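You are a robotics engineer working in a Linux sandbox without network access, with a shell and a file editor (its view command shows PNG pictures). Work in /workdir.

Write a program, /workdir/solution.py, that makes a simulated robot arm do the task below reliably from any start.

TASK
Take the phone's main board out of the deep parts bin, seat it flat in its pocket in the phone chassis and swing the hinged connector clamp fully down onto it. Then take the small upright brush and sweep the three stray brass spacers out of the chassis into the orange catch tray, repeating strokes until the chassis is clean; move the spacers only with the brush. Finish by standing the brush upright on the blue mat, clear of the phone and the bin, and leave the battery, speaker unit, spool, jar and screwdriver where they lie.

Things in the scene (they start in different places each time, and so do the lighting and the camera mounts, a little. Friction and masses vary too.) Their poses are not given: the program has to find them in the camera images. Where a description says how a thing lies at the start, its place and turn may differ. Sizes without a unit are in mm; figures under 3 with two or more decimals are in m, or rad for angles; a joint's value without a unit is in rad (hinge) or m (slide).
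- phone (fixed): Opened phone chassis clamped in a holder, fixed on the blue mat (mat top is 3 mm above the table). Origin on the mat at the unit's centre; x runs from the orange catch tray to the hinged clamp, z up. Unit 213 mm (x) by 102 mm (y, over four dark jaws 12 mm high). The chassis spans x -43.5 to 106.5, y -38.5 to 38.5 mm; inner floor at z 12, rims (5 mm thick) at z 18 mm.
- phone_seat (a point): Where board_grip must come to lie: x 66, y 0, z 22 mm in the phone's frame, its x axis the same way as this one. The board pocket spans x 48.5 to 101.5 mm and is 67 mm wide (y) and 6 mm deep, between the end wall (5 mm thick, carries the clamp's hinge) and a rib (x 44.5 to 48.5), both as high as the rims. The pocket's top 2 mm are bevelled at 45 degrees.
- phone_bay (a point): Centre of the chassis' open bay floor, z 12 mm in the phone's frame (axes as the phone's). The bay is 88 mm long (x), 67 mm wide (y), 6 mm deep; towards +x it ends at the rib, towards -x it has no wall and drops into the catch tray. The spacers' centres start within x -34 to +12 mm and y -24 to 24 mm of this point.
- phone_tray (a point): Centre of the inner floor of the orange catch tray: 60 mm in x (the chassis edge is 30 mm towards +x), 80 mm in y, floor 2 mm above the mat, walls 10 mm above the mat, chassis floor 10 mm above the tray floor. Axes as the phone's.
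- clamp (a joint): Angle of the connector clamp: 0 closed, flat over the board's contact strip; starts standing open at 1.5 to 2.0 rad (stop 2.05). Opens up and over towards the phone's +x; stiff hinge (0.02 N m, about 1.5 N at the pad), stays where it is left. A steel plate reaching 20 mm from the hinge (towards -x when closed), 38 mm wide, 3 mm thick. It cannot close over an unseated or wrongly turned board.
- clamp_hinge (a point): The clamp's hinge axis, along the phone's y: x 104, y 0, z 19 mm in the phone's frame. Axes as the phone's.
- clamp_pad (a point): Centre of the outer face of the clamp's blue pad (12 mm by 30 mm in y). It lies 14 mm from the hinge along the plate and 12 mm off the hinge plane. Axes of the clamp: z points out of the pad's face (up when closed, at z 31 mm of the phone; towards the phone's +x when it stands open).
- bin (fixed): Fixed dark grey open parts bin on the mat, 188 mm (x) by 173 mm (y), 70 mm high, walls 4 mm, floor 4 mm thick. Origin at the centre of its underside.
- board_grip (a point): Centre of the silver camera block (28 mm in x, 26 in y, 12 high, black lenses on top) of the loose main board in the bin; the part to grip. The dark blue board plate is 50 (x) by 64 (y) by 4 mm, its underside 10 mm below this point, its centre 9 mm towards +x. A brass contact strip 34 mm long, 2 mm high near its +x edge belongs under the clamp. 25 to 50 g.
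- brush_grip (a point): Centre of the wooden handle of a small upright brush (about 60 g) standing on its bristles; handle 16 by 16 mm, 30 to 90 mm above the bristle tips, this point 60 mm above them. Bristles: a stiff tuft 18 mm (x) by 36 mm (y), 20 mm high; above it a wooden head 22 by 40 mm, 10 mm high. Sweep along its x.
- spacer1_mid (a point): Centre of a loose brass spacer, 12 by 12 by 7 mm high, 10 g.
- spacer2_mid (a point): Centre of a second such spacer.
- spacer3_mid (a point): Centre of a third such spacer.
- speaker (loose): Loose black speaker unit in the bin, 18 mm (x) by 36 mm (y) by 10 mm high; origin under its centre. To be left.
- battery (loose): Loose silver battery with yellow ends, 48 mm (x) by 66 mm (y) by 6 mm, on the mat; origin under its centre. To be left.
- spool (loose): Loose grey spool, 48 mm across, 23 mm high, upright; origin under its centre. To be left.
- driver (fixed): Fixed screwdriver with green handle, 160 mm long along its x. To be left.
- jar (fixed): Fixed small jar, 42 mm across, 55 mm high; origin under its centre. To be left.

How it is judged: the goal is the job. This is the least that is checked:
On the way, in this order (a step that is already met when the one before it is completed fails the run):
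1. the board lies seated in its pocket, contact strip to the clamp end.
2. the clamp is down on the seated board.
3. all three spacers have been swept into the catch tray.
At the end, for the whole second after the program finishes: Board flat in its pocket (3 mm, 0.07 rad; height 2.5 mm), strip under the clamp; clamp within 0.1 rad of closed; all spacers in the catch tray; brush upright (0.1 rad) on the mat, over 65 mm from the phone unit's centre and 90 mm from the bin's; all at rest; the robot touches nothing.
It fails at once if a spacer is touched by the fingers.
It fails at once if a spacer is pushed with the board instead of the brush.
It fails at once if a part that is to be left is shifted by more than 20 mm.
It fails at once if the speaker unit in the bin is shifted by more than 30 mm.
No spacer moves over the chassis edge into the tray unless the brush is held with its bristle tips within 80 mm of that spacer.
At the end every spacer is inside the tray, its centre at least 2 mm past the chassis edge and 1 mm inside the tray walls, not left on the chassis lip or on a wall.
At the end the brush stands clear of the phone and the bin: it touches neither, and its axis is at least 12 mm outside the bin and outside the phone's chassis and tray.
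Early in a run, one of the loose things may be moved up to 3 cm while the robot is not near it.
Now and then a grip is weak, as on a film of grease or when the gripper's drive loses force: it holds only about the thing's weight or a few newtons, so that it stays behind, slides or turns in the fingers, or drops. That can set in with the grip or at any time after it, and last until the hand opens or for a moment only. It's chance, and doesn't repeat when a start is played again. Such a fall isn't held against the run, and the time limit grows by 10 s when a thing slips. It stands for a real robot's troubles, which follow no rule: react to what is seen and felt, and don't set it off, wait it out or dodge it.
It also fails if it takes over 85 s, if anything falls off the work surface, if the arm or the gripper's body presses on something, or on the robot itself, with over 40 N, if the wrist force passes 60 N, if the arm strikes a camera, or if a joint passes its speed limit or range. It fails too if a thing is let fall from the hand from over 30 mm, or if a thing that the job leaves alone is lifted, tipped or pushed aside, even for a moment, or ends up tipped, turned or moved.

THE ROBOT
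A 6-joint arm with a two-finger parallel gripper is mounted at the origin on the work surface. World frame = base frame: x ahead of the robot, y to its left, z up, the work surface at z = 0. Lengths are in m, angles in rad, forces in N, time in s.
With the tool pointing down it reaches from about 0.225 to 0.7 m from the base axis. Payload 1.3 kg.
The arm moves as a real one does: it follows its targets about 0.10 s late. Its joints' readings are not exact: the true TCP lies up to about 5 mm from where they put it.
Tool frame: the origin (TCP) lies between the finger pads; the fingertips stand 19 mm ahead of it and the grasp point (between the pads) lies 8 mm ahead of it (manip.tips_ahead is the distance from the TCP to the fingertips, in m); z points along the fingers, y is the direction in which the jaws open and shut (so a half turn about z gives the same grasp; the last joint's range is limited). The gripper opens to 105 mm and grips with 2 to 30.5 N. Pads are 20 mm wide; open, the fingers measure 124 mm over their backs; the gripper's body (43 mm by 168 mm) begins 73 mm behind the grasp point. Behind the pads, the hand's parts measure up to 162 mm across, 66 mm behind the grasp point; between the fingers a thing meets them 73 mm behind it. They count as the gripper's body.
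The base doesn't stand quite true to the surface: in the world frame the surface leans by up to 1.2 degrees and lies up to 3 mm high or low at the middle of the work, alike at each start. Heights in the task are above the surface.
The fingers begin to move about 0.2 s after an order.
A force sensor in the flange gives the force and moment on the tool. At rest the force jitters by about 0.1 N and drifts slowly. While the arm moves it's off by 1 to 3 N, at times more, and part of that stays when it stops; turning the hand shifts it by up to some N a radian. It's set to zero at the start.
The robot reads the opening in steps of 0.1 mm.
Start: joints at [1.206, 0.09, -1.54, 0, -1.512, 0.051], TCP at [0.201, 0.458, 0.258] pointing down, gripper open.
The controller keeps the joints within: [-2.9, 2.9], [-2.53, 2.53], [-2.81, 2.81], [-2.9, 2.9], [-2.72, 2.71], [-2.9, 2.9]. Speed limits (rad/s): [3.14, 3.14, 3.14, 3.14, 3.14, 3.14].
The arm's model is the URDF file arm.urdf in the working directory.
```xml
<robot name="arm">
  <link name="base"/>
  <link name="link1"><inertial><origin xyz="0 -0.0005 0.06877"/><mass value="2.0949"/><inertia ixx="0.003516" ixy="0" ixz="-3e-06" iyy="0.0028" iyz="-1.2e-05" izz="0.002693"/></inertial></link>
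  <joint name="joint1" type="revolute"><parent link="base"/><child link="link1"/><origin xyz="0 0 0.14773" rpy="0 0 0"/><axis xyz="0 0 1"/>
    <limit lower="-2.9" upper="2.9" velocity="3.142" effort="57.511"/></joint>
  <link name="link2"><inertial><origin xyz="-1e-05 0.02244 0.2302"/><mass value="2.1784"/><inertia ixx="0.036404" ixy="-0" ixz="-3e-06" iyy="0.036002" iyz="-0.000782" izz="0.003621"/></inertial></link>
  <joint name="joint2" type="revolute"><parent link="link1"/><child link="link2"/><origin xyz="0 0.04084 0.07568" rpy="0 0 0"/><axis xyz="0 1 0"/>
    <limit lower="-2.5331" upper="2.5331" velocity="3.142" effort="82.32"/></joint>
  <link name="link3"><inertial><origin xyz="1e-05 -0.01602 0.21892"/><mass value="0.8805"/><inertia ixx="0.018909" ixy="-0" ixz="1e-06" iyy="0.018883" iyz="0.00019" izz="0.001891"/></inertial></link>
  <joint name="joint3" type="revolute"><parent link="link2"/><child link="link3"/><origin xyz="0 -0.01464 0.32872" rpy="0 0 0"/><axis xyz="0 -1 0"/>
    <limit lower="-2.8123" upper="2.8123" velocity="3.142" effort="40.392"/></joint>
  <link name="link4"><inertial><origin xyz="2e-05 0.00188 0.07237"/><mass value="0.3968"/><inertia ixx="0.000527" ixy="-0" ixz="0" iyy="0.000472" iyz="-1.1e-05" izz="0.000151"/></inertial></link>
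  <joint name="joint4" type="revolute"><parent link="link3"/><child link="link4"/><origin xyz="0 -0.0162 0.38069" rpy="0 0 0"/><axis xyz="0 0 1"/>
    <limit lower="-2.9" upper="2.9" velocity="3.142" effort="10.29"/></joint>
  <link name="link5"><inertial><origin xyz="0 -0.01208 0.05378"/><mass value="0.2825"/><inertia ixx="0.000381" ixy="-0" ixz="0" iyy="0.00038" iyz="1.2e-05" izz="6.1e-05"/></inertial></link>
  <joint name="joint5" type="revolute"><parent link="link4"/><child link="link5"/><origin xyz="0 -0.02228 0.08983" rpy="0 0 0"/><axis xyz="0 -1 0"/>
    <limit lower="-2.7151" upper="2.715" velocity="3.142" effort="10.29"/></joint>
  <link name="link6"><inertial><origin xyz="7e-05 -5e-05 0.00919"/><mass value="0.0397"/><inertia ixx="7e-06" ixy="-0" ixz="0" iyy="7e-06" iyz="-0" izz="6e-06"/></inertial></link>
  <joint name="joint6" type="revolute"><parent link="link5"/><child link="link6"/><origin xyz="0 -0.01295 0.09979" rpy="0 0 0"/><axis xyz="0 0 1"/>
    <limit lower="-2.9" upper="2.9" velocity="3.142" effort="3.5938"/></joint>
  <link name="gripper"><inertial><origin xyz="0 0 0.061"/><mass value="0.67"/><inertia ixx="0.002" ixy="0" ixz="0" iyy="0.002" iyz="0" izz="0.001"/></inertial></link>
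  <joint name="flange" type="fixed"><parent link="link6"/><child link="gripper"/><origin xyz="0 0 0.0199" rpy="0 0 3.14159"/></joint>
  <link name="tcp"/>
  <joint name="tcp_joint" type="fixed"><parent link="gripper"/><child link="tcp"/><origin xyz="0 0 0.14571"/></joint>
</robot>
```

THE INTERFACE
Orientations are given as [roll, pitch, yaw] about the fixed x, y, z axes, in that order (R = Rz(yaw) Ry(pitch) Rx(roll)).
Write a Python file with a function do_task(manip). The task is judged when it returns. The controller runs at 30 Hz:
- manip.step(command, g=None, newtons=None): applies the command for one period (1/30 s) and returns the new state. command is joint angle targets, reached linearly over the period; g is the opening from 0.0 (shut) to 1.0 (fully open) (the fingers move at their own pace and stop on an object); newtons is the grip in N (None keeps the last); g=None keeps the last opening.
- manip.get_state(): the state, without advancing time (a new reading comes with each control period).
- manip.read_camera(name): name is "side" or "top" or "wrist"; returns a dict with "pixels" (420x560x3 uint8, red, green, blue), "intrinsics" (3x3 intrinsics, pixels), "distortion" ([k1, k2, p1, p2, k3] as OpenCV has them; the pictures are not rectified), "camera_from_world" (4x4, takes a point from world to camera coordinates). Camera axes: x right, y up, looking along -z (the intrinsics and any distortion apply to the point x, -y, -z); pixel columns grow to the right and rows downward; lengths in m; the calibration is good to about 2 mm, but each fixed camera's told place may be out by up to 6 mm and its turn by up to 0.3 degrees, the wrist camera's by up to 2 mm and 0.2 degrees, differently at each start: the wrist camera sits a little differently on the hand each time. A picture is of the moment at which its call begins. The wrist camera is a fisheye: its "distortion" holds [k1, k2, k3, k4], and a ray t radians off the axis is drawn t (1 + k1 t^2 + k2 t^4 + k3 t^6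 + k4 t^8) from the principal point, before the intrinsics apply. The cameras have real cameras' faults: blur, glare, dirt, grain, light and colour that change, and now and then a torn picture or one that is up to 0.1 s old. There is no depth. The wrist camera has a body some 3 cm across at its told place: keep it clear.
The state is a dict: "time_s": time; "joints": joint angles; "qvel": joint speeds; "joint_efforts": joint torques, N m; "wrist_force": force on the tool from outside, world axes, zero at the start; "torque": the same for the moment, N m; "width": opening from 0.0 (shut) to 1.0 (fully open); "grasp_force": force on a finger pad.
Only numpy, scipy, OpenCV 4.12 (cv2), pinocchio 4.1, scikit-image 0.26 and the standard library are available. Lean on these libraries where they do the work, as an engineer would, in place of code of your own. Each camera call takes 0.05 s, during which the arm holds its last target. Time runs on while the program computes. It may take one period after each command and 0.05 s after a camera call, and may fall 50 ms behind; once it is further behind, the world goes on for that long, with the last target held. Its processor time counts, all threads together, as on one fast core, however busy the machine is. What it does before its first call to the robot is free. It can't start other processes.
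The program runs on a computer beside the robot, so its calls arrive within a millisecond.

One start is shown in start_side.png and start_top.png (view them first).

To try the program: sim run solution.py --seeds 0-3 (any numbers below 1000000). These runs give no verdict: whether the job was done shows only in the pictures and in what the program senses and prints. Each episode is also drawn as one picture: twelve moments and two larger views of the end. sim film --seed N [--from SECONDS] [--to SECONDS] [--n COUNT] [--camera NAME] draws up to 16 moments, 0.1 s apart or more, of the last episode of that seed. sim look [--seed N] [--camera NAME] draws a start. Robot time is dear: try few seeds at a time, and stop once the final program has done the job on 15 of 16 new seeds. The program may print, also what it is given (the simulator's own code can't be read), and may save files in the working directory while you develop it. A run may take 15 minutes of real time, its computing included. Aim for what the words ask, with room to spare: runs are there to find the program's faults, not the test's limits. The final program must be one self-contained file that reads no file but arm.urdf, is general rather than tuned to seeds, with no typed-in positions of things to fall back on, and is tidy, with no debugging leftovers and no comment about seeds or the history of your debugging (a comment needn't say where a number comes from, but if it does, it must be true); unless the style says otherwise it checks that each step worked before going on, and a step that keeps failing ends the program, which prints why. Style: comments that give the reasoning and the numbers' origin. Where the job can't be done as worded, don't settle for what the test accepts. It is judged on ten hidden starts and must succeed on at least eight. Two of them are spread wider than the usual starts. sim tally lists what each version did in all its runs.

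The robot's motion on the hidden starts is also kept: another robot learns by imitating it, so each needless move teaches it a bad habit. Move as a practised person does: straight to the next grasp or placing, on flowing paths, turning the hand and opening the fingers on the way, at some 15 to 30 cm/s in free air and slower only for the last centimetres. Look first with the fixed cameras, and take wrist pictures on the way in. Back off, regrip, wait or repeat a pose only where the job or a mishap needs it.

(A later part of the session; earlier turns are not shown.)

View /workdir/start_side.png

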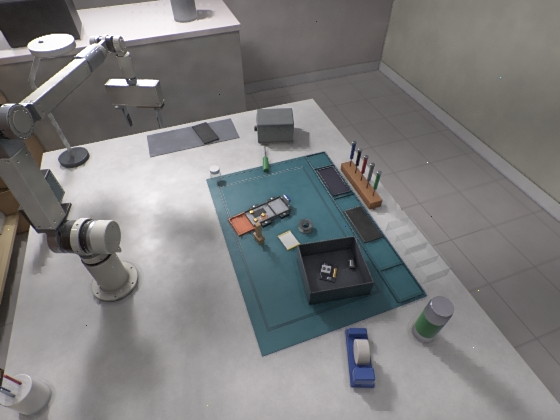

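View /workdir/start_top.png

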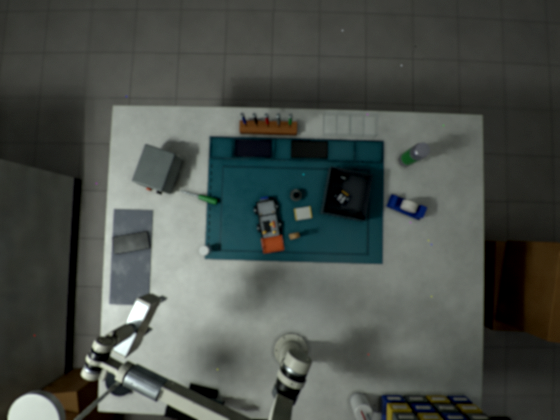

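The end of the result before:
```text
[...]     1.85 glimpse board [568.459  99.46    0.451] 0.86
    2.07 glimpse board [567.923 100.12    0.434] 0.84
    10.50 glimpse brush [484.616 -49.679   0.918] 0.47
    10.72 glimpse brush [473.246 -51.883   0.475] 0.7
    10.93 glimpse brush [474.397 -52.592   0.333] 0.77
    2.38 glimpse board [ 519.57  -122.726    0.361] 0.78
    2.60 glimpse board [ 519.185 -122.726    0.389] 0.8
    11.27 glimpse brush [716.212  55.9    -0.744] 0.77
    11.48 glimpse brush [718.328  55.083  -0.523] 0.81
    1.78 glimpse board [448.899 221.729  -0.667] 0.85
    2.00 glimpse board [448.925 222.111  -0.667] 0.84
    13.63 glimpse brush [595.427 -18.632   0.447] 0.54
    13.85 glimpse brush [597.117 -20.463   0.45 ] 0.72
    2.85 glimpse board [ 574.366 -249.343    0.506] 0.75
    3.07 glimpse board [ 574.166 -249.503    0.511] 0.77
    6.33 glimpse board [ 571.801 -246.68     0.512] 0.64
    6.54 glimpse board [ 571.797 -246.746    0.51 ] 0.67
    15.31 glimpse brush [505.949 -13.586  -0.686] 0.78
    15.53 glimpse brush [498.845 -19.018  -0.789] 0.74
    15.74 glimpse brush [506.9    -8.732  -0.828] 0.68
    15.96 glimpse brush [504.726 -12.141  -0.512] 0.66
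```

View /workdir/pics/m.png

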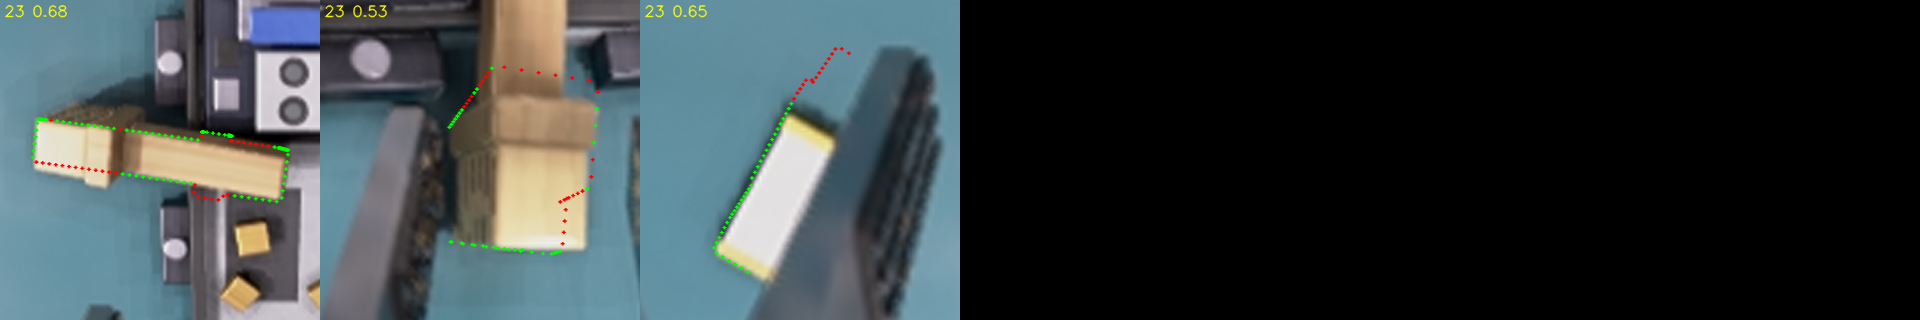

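```bash
cd /workdir && cat -n solution.py | sed -n 1,520p
```

```bash
cd /workdir && cat -n solution.py | sed -n 520,1100p
```

```text
     1	"""Seat a phone's main board, close its clamp, brush three spacers into the catch tray, park the brush.
     2	
     3	The fixed cameras give the layout to a few millimetres. The wrist camera then fits 3-D edge models of
     4	the parts on the way in. What is held and where it must go are measured with that same camera, so its
     5	mounting error and the joints' reading error largely cancel. Lengths are in mm, angles in rad.
     6	"""
     7	import dataclasses
     8	import itertools
     9	
    10	import cv2
    11	import numpy as np
    12	import pinocchio as pin
    13	from scipy import fft
    14	
    15	cv2.setNumThreads(1)
    16	
    17	URDF = "arm.urdf"
    18	
    19	
    20	class Failure(Exception):
    21	    """A step that cannot be completed; the text says why."""
    22	
    23	
    24	# ---------------------------------------------------------------------------------------- geometry
    25	
    26	def pose(x=0.0, y=0.0, z=0.0, roll=0.0, pitch=0.0, yaw=0.0):
    27	    T = np.eye(4)
    28	    T[:3, :3] = pin.rpy.rpyToMatrix(float(roll), float(pitch), float(yaw))
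    29	    T[:3, 3] = x, y, z
    30	    return T
    31	
    32	
    33	def coords(T):
    34	    """Inverse of pose()."""
    35	    return np.r_[T[:3, 3], pin.rpy.matrixToRpy(T[:3, :3].copy())]
    36	
    37	
    38	def apply(T, points):
    39	    return np.asarray(points, float) @ T[:3, :3].T + T[:3, 3]
    40	
    41	
    42	def plane(frame, xs, ys, z):
    43	    """World points of the grid xs by ys at height z of frame."""
    44	    return apply(frame, np.stack([*np.meshgrid(xs, ys, indexing="ij"), np.full((len(xs), len(ys)), z)], -1))
    45	
    46	
    47	inv = np.linalg.inv
    48	
    49	
    50	def wrap(angle, period=2 * np.pi):
    51	    return (angle + period / 2) % period - period / 2
    52	
    53	
    54	def box(x0, x1, y0, y1, z0, z1):
    55	    return np.array([[x0, min(y0, y1), z0], [x1, max(y0, y1), z1]], float)
    56	
    57	
    58	def corners(b):
    59	    return np.array(list(itertools.product(*b.T)))
    60	
    61	
    62	def hidden(eye, points, boxes):
    63	    """Which points lie behind one of the axis-aligned boxes, seen from eye (slab test)."""
    64	    ray = points - eye
    65	    ray[np.abs(ray) < 1e-9] = 1e-9
    66	    t = (np.asarray(boxes)[None] - eye) / ray[:, None, None, :]
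    67	    enter, leave = t.min(2).max(2), t.max(2).min(2)
    68	    return ((enter < leave) & (leave > 0) & (enter < 1)).any(1)
    69	
    70	
    71	# ------------------------------------------------------------------------------------ object models
    72	
    73	# Colour directions in which a step is looked for. WARM ignores grey, and with it most of the shading.
    74	BRIGHT = np.array([1, 1, 1]) / 3
    75	WARM = np.array([1, -0.3, -0.7])
    76	
    77	
    78	class Model:
    79	    """A part as the cameras see it: flat-coloured boxes for the search, edges for the fine fit."""
    80	
    81	    def __init__(self, ground, level):
    82	        self.ground = ground        # colour of what it usually lies on
    83	        self.level = level          # height of its main features, at which pictures are rectified
    84	        self.paint = []             # (corner points, colour), bottom first
    85	        self.solids = []
    86	        self.backdrop = []          # solids against which an outline doesn't show
    87	        self.rows = []
    88	
    89	    def _edge(self, point, along, outward, face_a, face_b, step):
    90	        self.rows.append(np.r_[point, along, outward, face_a, face_b, step])
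    91	
    92	    def line(self, a, b, outward, step, faces=((0, 0, 1), (0, 0, 0))):
    93	        """A straight edge whose inside differs from its outside by step, sampled every 2.5 mm."""
    94	        a, b = np.array(a, float), np.array(b, float)
    95	        length = np.linalg.norm(b - a)
    96	        for s in np.linspace(1.5, length - 1.5, max(2, round(length / 2.5))):
    97	            self._edge(a + (b - a) * s / length, (b - a) / length, outward, *faces, step)
    98	
    99	    def solid(self, b, colour, step=None):
   100	        """A box. With step, each of its edges is used whenever it lies on the part's outline."""
   101	        self.paint.append((corners(b), colour))
   102	        self.solids.append(b + [[0.3], [-0.3]])     # shrunk, so as not to hide its own edges
   103	        if step is None:
   104	            return
   105	        self.backdrop.append(self.solids[-1].copy())
   106	        for k in range(3):
   107	            i, j = (k + 1) % 3, (k + 2) % 3
   108	            for si, sj in itertools.product((0, 1), repeat=2):
   109	                ends = b.copy()
   110	                ends[:, i], ends[:, j] = b[si, i], b[sj, j]
   111	                faces = np.eye(3)[i] * (2 * si - 1), np.eye(3)[j] * (2 * sj - 1)
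   112	                self.line(*ends, faces[0] + faces[1], step, faces)
   113	
   114	    def patch(self, x0, x1, y0, y1, z, colour, step=None):
   115	        """A flat rectangle that faces up."""
   116	        self.paint.append((corners(box(x0, x1, y0, y1, z, z)), colour))
   117	        if step is not None:
   118	            self.line((x0, y0, z), (x1, y0, z), (0, -1, 0), step)
   119	            self.line((x0, y1, z), (x1, y1, z), (0, 1, 0), step)
   120	            self.line((x0, y0, z), (x0, y1, z), (-1, 0, 0), step)
   121	            self.line((x1, y0, z), (x1, y1, z), (1, 0, 0), step)
   122	
   123	    def disc(self, x, y, z, radius, colour, step):
   124	        """A flat disc that faces up."""
   125	        turn = np.arange(12) * np.pi / 6
   126	        outward = np.c_[np.cos(turn), np.sin(turn), 0 * turn]
   127	        self.paint.append(((x, y, z) + radius * outward, colour))
   128	        for n in outward:
   129	            self._edge((x, y, z) + radius * n, (-n[1], n[0], 0), n, (0, 0, 1), (0, 0, 0), step)
   130	
   131	    def finish(self):
   132	        self.point, self.along, self.outward, self.face_a, self.face_b, self.step = \
   133	            np.split(np.array(self.rows), 6, axis=1)
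   134	        return self
   135	
   136	
   137	TEAL, DARK, GREY, SILVER = (45, 100, 110), (50, 50, 55), (150, 150, 155), (200, 200, 205)
   138	ORANGE, BRASS, WOOD, NAVY = (200, 105, 50), (190, 140, 60), (190, 145, 100), (55, 55, 80)
   139	OPEN_CLAMP = box(100, 124, -26, 26, 18, 41)         # wherever the open clamp may stand, in the phone's frame
   140	
   141	
   142	# Sizes are the task's, except those of tray walls, jaws, screws, decals, chips, lenses and the
   143	# strip's width, which were measured in rectified wrist pictures.
   144	def phone_model(assembled):
   145	    m = Model(TEAL, 12)
   146	    m.solid(box(-106.5, -43.5, -43, 43, 0, 10), ORANGE, WARM)
   147	    m.solid(box(-43.5, 106.5, -38.5, 38.5, 0, 18), DARK, WARM)
   148	    m.solids[-1][1, 2] = 11.7                       # hollow above its floor
   149	    m.patch(-43.5, 101.5, -33.5, 33.5, 12, GREY)
   150	    m.line((-43.5, -33, 12), (-43.5, 33, 12), (-1, 0, 0), -WARM)
   151	    m.patch(-24.4, 25.2, -5, 24.8, 12, DARK, -BRIGHT)
   152	    m.patch(-9.2, 20.4, -24.7, -15.4, 12, ORANGE, WARM)
   153	    m.solid(box(44.5, 48.5, -33.5, 33.5, 12, 18), DARK)
   154	    m.solid(box(101.5, 106.5, -33.5, 33.5, 12, 18), DARK)
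   155	    for side in (-1, 1):
   156	        if not assembled:
   157	            m.disc(56.5, 25 * side, 12, 2.7, BRASS, WARM)
   158	        m.solid(box(-43.5, 106.5, 33.5 * side, 38.5 * side, 12, 18), DARK)
   159	        for x in (0.5, 75.5):
   160	            m.solid(box(x - 17, x + 17, 38.5 * side, 51 * side, 0, 12), DARK, WARM)
   161	            m.disc(x, 45 * side, 14.5, 4.4, SILVER, BRIGHT)
   162	    if assembled:
   163	        m.solid(box(50, 100, -32, 32, 12, 16), NAVY)
   164	        m.solid(box(52, 80, -13, 13, 16, 28), SILVER)
   165	    m.solids.append(OPEN_CLAMP)
   166	    return m.finish()
   167	
   168	
   169	def board_model():
   170	    """Origin at board_grip."""
   171	    m = Model(DARK, 0)
   172	    m.solid(box(-16, 34, -32, 32, -10, -6), NAVY)
   173	    m.solid(box(25, 32, -17, 17, -6, -4), BRASS, WARM)
   174	    m.patch(-9, 3, 19.5, 28.4, -5.5, GREY, BRIGHT)
   175	    m.patch(9, 21, -27.4, -18.5, -5.5, GREY, BRIGHT)
   176	    m.solid(box(-14, 14, -13, 13, -6, 6), SILVER, BRIGHT)
   177	    for x in (-7, 7):
   178	        m.disc(x, 0, 6.2, 5.25, (90, 90, 90), -BRIGHT)
   179	    return m.finish()
   180	
   181	
   182	def brush_model():
   183	    """Origin at the centre of the bristle tips."""
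   184	    m = Model(TEAL, 30)
   185	    m.solid(box(-9, 9, -18, 18, 0, 20), (140, 125, 85), WARM)
   186	    m.solid(box(-11, 11, -20, 20, 20, 30), WOOD, WARM)
   187	    m.solid(box(-7.7, 7.7, -7.7, 7.7, 30, 90), WOOD, WARM)   # its rounded edges make it look slimmer
   188	    return m.finish()
   189	
   190	
   191	def bin_model():
   192	    m = Model(TEAL, 40)
   193	    m.solid(box(-94, 94, -86.5, 86.5, 0, 70), DARK, WARM)
   194	    return m.finish()
   195	
   196	
   197	PHONE, ASSEMBLED = phone_model(False), phone_model(True)
   198	BOARD, BRUSH, BIN = board_model(), brush_model(), bin_model()
   199	
   200	# The hand frame is the tool frame turned over (z up when the fingers point down), with its origin
   201	# between the fingertips, 19 mm ahead of the TCP.
   202	HAND_IN_TOOL = pose(z=19, roll=np.pi)
   203	
   204	
   205	def hand_boxes(opening):
   206	    """Body, fingers and their carriages as they block the wrist camera, a little oversize."""
   207	    half = opening / 2
   208	    boxes = [box(-24, 24, -87, 87, 92, 130)]
   209	    for side in (-1, 1):
   210	        boxes.append(box(-12, 12, (half - 1.5) * side, (half + 11) * side, -2, 92))
   211	        boxes.append(box(-15, 15, (half - 1.5) * side, (half + 35) * side, 76, 92))
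   212	    return boxes
   213	
   214	
   215	# --------------------------------------------------------------------------------------- perception
   216	
   217	class Picture:
   218	    """One camera picture with its calibration, and for the wrist camera the hand's pose."""
   219	
   220	    def __init__(self, raw):
   221	        self.rgb = raw["pixels"].astype(np.float32)
   222	        self.K, self.distortion = raw["intrinsics"], raw["distortion"]
   223	        T = raw["camera_from_world"].copy()
   224	        T[:3, 3] *= 1000
   225	        self.from_world = np.diag([1.0, -1, -1, 1]) @ T
   226	        self.eye = inv(T)[:3, 3]
   227	        self.hand = None
   228	        self.blockers = []          # (frame, boxes) of what stands between the camera and the scene
   229	        self.decoys = []            # the same for what looks too like the part sought, even behind it
   230	
   231	    def project(self, points):
   232	        p = apply(self.from_world, points)
   233	        x, y, z = p[..., 0], p[..., 1], p[..., 2]
   234	        k = self.distortion
   235	        if len(k) == 4:
   236	            r = np.hypot(x, y) + 1e-9
   237	            t = np.arctan2(r, z)
   238	            scale = t * np.polyval([*k[::-1], 1], t * t) / r
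   239	            u, v = x * scale, y * scale
   240	        else:
   241	            x, y = x / z, y / z
   242	            r2 = np.minimum(x * x + y * y, 1.5)     # the polynomial only holds inside the picture
   243	            scale = np.polyval([k[4], k[1], k[0], 1], r2)
   244	            u = x * scale + 2 * k[2] * x * y + k[3] * (r2 + 2 * x * x)
   245	            v = y * scale + 2 * k[3] * x * y + k[2] * (r2 + 2 * y * y)
   246	        return np.stack([self.K[0, 0] * u + self.K[0, 2], self.K[1, 1] * v + self.K[1, 2]], -1)
   247	
   248	    def sample(self, uv):
   249	        return cv2.remap(self.rgb, uv.astype(np.float32), None, cv2.INTER_LINEAR, borderMode=cv2.BORDER_REPLICATE)
   250	
   251	    def _unobstructed(self, points, things):
   252	        clear = np.ones(len(points), bool)
   253	        for frame, boxes in things:
   254	            clear &= ~hidden(apply(inv(frame), self.eye), apply(inv(frame), points), boxes)
   255	        return clear
   256	
   257	    def clear_of_decoys(self, points):
   258	        return self._unobstructed(self.eye + 3 * (points - self.eye), self.decoys)
   259	
   260	    def sees(self, points):
   261	        """Which world points are inside the picture, behind no blocker and in line with no decoy."""
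   262	        uv = self.project(points)
   263	        inside = ((uv > 4) & (uv < np.array(self.rgb.shape[1::-1]) - 5)).all(-1)
   264	        return inside & self._unobstructed(points, self.blockers) & self.clear_of_decoys(points)
   265	
   266	    def rectify(self, frame, xs, ys, z):
   267	        """The picture as it lies on the plane at height z of frame, indexed [x, y]."""
   268	        return self.sample(self.project(plane(frame, xs, ys, z)))
   269	
   270	
   271	def features(rgb):
   272	    """Brightness and warmth; warmth counts more as it survives shadows and glare better."""
   273	    return np.moveaxis(rgb @ np.stack([BRIGHT, 1.3 * WARM], 1), 2, 0).astype(np.float32)
   274	
   275	
   276	def correlate(image, seen, drawings):
   277	    """Normalised correlation of each drawing with the image, over the pixels that are seen only."""
   278	    size = [fft.next_fast_len(n, real=True) for n in seen.shape]
   279	    valid = np.subtract(seen.shape, drawings.shape[-2:]) + 1
   280	
   281	    def forward(a):
   282	        return fft.rfft2(a.astype(np.float32), size)
   283	
   284	    def back(a):
   285	        return fft.irfft2(a, size)[..., :valid[0], :valid[1]]
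   286	
   287	    image = (image - image.mean((1, 2), keepdims=True)) * seen
   288	    mask, picture, window = forward(seen), forward(image), forward(np.ones(drawings.shape[-2:])).conj()
   289	    count = np.maximum(back(mask * window), 1)
   290	    total = back(picture * window)
   291	    spread = back(forward((image ** 2).sum(0)) * window) - (total ** 2).sum(0) / count
   292	    drawings = drawings - drawings.mean((2, 3), keepdims=True)
   293	    drawn = forward(drawings).conj()
   294	    if seen.all():
   295	        drawn_total, drawn_spread = 0 * total[None], (drawings ** 2).sum((1, 2, 3))[:, None, None]
   296	    else:
   297	        drawn_total = back(mask * drawn)
   298	        drawn_spread = back(mask * forward((drawings ** 2).sum(1)).conj()) - (drawn_total ** 2).sum(1) / count
   299	    common = back((picture * drawn).sum(1)) - (total * drawn_total).sum(1) / count
   300	    # A sliver of a drawing would match almost anything, so at least a third of its contrast counts as seen.
   301	    drawn_spread = np.maximum(drawn_spread, (drawings ** 2).sum((1, 2, 3))[:, None, None] / 3)
   302	    return common / np.sqrt(np.maximum(spread, 1) * drawn_spread)
   303	
   304	
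   305	def search(model, pictures, around, reach, turns, pitch, rest=np.eye(4), ground=None):
   306	    """Correlate a drawing of the model, lying as rest says, with the rectified pictures: at every place
   307	    within reach of the pose around and at every turn about its z. Returns the best pose and its score."""
   308	    steps = np.broadcast_to(np.ceil(np.divide(reach, pitch)).astype(int), 2)
   309	    level = apply(rest, (0, 0, model.level))[2]
   310	    scores = 0
   311	    for picture in pictures:
   312	        eye = apply(inv(around), picture.eye)
   313	
   314	        def flatten(points):
   315	            """Where points fall on the rectified plane, in its pixels."""
   316	            return (eye + (points - eye) * ((level - eye[2]) / (points[:, 2:] - eye[2])))[:, :2] / pitch
   317	
   318	        shapes = [[flatten(apply(T, p)) for p, _ in model.paint] for T in (pose(yaw=turn) @ rest for turn in turns)]
   319	        extent = np.vstack([p for shape in shapes for p in shape])
   320	        lo, hi = np.floor(extent.min(0)).astype(int) - 3, np.ceil(extent.max(0)).astype(int) + 4
   321	        drawings = []
   322	        for shape in shapes:
   323	            drawing = np.full((*(hi - lo), 3), ground or model.ground, np.uint8)
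   324	            for points, (_, colour) in zip(shape, model.paint):
   325	                hull = cv2.convexHull(((points - lo)[:, ::-1] * 16).astype(np.int32))
   326	                cv2.fillConvexPoly(drawing, hull, colour, cv2.LINE_8, 4)
   327	            drawings.append(features(cv2.GaussianBlur(drawing, (0, 0), 1.0)))
   328	        xs, ys = (np.arange(lo[k] - steps[k], hi[k] + steps[k]) * pitch for k in (0, 1))
   329	        seen = picture.sees(plane(around, xs[::3] + pitch, ys[::3] + pitch, level).reshape(-1, 3))
   330	        seen = seen.reshape(len(xs[::3]), -1).repeat(3, 0).repeat(3, 1)[:len(xs), :len(ys)]
   331	        match = correlate(features(picture.rectify(around, xs, ys, level)), seen, np.array(drawings))
   332	        if len(pictures) > 1:                       # the two fixed cameras may disagree by some 10 mm
   333	            match = np.array([0.8 * cv2.dilate(m, np.ones((3, 3))) + 0.2 * m for m in match])
   334	        scores = scores + match / len(pictures)
   335	    top = np.unravel_index(np.argmax(scores), scores.shape)
   336	    peak = np.array(top, float)
   337	    for axis, unit in enumerate(np.eye(3, dtype=int)):          # a parabola gives the peak between the steps
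   338	        if 0 < top[axis] < scores.shape[axis] - 1:
   339	            before, after = scores[tuple(top - unit)], scores[tuple(top + unit)]
   340	            peak[axis] += 0.5 * (after - before) / max(2 * scores[top] - before - after, 1e-6)
   341	    turn = np.interp(peak[0], np.arange(len(turns)), turns)
   342	    return around @ pose(*(peak[1:] - steps) * pitch, yaw=turn) @ rest, float(scores[top])
   343	
   344	
   345	def find_edges(model, picture, T, span):
   346	    """Look up to span pixels across each visible model edge for its colour step.
   347	
   348	    Returns the edge points (model frame), their image normals, the pixels found and their weights."""
   349	    eye = apply(inv(T), picture.eye)
   350	    to_eye = eye - model.point
   351	    use = ((to_eye * model.face_a).sum(1) > 0) != ((to_eye * model.face_b).sum(1) > 0)
   352	    use[use] = ~hidden(eye, model.point[use], model.solids) & picture.sees(apply(T, model.point[use]))
   353	    # An outline edge needs the ground right behind it, not more of the part.
   354	    rim = use & model.face_b.any(1)
   355	    use[rim] = ~hidden(eye, eye + 2 * (model.point[rim] + model.outward[rim] - eye), model.backdrop)
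   356	    point = model.point[use]
   357	    if len(point) < 12:
   358	        return point[:0], np.zeros((0, 2)), np.zeros((0, 2)), np.zeros(0)
   359	    uv = picture.project(apply(T, point))
   360	    along = picture.project(apply(T, point + model.along[use])) - uv
   361	    along /= np.linalg.norm(along, axis=1, keepdims=True) + 1e-9
   362	    normal = along[:, ::-1] * (1, -1)
   363	    normal *= np.sign(((picture.project(apply(T, point + model.outward[use])) - uv) * normal).sum(1))[:, None]
   364	    offsets = np.arange(-span - 1.5, span + 1.6, 0.5)
   365	    track = uv[:, None] + offsets[:, None] * normal[:, None]
   366	    profile = sum(picture.sample(track + s * along[:, None]) for s in (-1, 0, 1)) / 3
   367	    profile = (profile * model.step[use][:, None]).sum(2)
   368	    slope = profile[:, :-4] - profile[:, 4:]
   369	    offsets = offsets[2:-2]
   370	    peak = (slope[:, 1:-1] >= slope[:, :-2]) & (slope[:, 1:-1] > slope[:, 2:])
   371	    at = 1 + np.argmax(peak * slope[:, 1:-1] / (1 + (offsets[1:-1] / span) ** 2), 1)
   372	    rows = np.arange(len(point))
   373	    before, top, after = (slope[rows, at + d] for d in (-1, 0, 1))
   374	    shift = offsets[at] + 0.25 * (after - before) / np.maximum(2 * top - before - after, 1e-3)
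   375	    # A step counts in full once it is half as strong as the model's strong ones, whatever the exposure.
   376	    weight = peak[rows, at - 1] * np.clip(top / max(0.5 * np.percentile(top, 80), 6), 0, 1) ** 2
   377	    return point, normal, uv + np.clip(shift, -span, span)[:, None] * normal, weight
   378	
   379	
   380	def fit(model, picture, T, sigma, spans=(6, 4, 3, 2, 2)):
   381	    """Refine the pose T by robust Gauss-Newton on the edges. sigma is how well T is known already
   382	    (x, y, z, roll, pitch, yaw, in the model's frame). Returns the pose and the share of edges met."""
   383	    start, met = T, 0.0
   384	    for span in spans:
   385	        point, normal, found, weight = find_edges(model, picture, T, span)
   386	        if not len(point):
   387	            return start, 0.0
   388	        for _ in range(3):
   389	            uv = picture.project(apply(T, point))
   390	            error = ((found - uv) * normal).sum(1)
   391	            slope = np.stack([((picture.project(apply(T, point + d)) - uv) * normal).sum(1) for d in np.eye(3)], 1)
   392	            J = np.c_[slope, np.cross(point, slope)]
   393	            # Edges are good to about 0.3 px, but neighbours err together, so each is taken as 1 px.
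   394	            w = weight / (1 + (error / (0.25 * span)) ** 2)
   395	            moved = inv(start) @ T
   396	            prior = np.diag(1 / np.square(sigma))
   397	            change = np.linalg.solve(J.T @ (w[:, None] * J) + prior,
   398	                                     J.T @ (w * error) - prior @ np.r_[moved[:3, 3], pin.log3(moved[:3, :3].copy())])
   399	            T = T @ pose(*change)
   400	        met = float(np.mean((weight > 0.1) & (np.abs(error) < 1.0)))
   401	    return T, met
   402	
   403	
   404	# The mat in the robot's frame. The base leans alike at each start; height and lean (0.6 degrees
   405	# about x) were measured with the wrist camera.
   406	MAT = pose(z=6, roll=0.0105)
   407	
   408	
   409	def on_mat(x, y, yaw=0.0, lift=0.0):
   410	    return MAT @ pose(x, y, lift, yaw=yaw)
   411	
   412	
   413	def best(results):
   414	    """The best of some (pose, score) pairs."""
   415	    return max(results, key=lambda result: result[1])
   416	
   417	
   418	def turns(half_range, step):
   419	    count = round(half_range / step)
   420	    return np.arange(-count, count + 1) * step
   421	
   422	
   423	def flat_distance(T, half_x, half_y, points):
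   424	    """Distance of world points from the rectangle around T, seen from above."""
   425	    local = apply(inv(T), points)[..., :2]
   426	    return np.linalg.norm(np.maximum(np.abs(local) - (half_x, half_y), 0), axis=-1)
   427	
   428	
   429	# Where the fixed cameras look: the part of the bench ahead of the robot that it can reach.
   430	BENCH, BENCH_REACH = on_mat(520, 0), (220, 380)
   431	
   432	
   433	def warm_spots(picture, frame, reach, count, excluded=()):
   434	    """Poses on the mat at the most wood- or brass-coloured spots within reach of frame, leaving out
   435	    the rectangles (pose, half length, half width) in excluded."""
   436	    xs, ys = (np.arange(-r, r, 4.0) for r in reach)
   437	    grid = plane(frame, xs, ys, 20)
   438	    warmth = cv2.GaussianBlur(picture.rectify(frame, xs, ys, 20) @ WARM, (0, 0), 2)
   439	    contrast = (warmth - cv2.GaussianBlur(warmth, (0, 0), 8)) * picture.sees(grid.reshape(-1, 3)).reshape(warmth.shape)
   440	    for rectangle in excluded:
   441	        contrast[flat_distance(*rectangle, grid) == 0] = 0
   442	    for _ in range(count):
   443	        spot = grid[np.unravel_index(np.argmax(contrast), contrast.shape)]
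   444	        contrast[np.linalg.norm(grid - spot, axis=-1) < 40] = 0
   445	        yield on_mat(*spot[:2])
   446	
   447	
   448	def find_layout(top, side):
   449	    """Rough poses of phone, bin, board and brush, each with its match score."""
   450	    both = [top, side]
   451	    phone, _ = search(PHONE, [top], BENCH, BENCH_REACH, turns(1.2, 0.15), 6)
   452	    phone = search(PHONE, both, phone, 15, turns(0.12, 0.04), 3)
   453	    parts_bin, _ = search(BIN, [top], BENCH, BENCH_REACH, turns(0.7, 0.2), 8)
   454	    parts_bin = search(BIN, both, parts_bin, 30, turns(0.42, 0.07), 5)
   455	    # The bin's wall can hide the board from the side camera.
   456	    board = search(BOARD, [top], parts_bin[0] @ pose(z=14), 70, np.arange(-12, 12) * np.pi / 12, 3)
   457	    spots = warm_spots(top, BENCH, BENCH_REACH, 5, [(phone[0], 122, 58), (parts_bin[0], 97, 90)])
   458	    brush = best(search(BRUSH, both, spot, 15, turns(np.pi / 2, np.pi / 8), 3) for spot in spots)
   459	    return phone, parts_bin, board, brush
   460	
   461	
   462	def find_anyhow(model, rests, picture, around, reach):
   463	    """A fallen part in a wrist picture, at any turn and in any of the rests. Returns its pose and the
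   464	    lesser of its correlation and its share of edges met."""
   465	    matches = []
   466	    for spot in warm_spots(picture, around, (reach, reach), 8):
   467	        for rest, ground in itertools.product(rests, {TEAL, model.ground}):
   468	            rough, _ = search(model, [picture], spot, 42, turns(np.pi, np.pi / 12), 3, rest, ground)
   469	            matches.append(search(model, [picture], rough @ inv(rest), 8, turns(0.2, 0.1), 2, rest, ground))
   470	    results = []
   471	    for rough, score in sorted(matches, key=lambda match: -match[1])[:4]:
   472	        for sigma in (RESTING, TUMBLED):
   473	            T, met = fit(model, picture, rough, sigma, (8, 6, 4, 3, 2, 2))
   474	            results.append((T, min(met, score + 0.15) - 0.05 * (sigma is TUMBLED)))
   475	    return best(results)
   476	
   477	
   478	def find_spacers(picture, phone):
   479	    """Centres (x, y in the phone's frame) of the spacers seen in the bay, and the share of it in view."""
   480	    xs, ys = np.arange(-47.0, 44), np.arange(-33.0, 34)
   481	    image = picture.rectify(phone, xs, ys, 17)
   482	    seen = picture.sees(plane(phone, xs, ys, 17).reshape(-1, 3)).reshape(image.shape[:2])
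   483	    if seen.mean() < 0.3:
   484	        return [], 0.0
   485	    # The bare floor is grey and the brightest thing of some size: it gives white balance and exposure.
   486	    bare = image[seen & (xs > -40)[:, None]]
   487	    image = image / np.median(bare[bare[:, 2] >= np.percentile(bare[:, 2], 70)], axis=0)
   488	    red, green, blue = np.moveaxis(image, 2, 0)
   489	    yellow = cv2.GaussianBlur((green - blue) - 0.6 * (red - green), (0, 0), 1.0)    # brass gives 0.15 to 0.4
   490	    # Orange gives nil unless overexposed. A spacer covers under half of tray edge or decal, so what
   491	    # most of each shows is taken off.
   492	    for orange in (np.outer(xs < -39, ys < 99), np.outer(np.abs(xs - 3) < 19, np.abs(ys + 20) < 5)):
   493	        if (orange & seen).any():
   494	            yellow[orange] -= max(np.percentile(yellow[orange & seen], 45), 0)
   495	    cover = cv2.blur(((yellow > 0.07) & seen).astype(np.float32), (11, 11), borderType=cv2.BORDER_CONSTANT)
   496	    cover = cv2.GaussianBlur(cover, (0, 0), 1.5)
   497	    found = []
   498	    while len(found) < 3 and cover.max() > 0.35:
   499	        i, j = np.unravel_index(np.argmax(cover), cover.shape)
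   500	        found.append(np.array([xs[i], ys[j]]))
   501	        cover[np.hypot(*np.meshgrid(xs - xs[i], ys - ys[j], indexing="ij")) < 11.5] = 0
   502	    return found, float(seen[xs > -43].mean())
   503	
   504	
   505	# ------------------------------------------------------------------------------------------- motion
   506	
   507	PERIOD = 1 / 30
   508	FREE_SPEED, NEAR_SPEED, TOUCH_SPEED = 270, 120, 14      # mm/s
   509	ACCELERATION = 650                                      # mm/s^2; harder stops overshoot by over 1 mm
   510	LAG = 0.09                                              # s by which the joints were seen to follow
   511	GRIP_FORCE, BUMP = 25, 15                               # N
   512	CORNER = 0.4                                            # s by which consecutive moves overlap
   513	
   514	
   515	class Mishap(Exception):
   516	    """Something went wrong that another try can mend; the text says what."""
   517	
   518	
   519	class Move:
   520	    """One smooth displacement of the hand. Moves add up, so overlapping ones round their corner and
```

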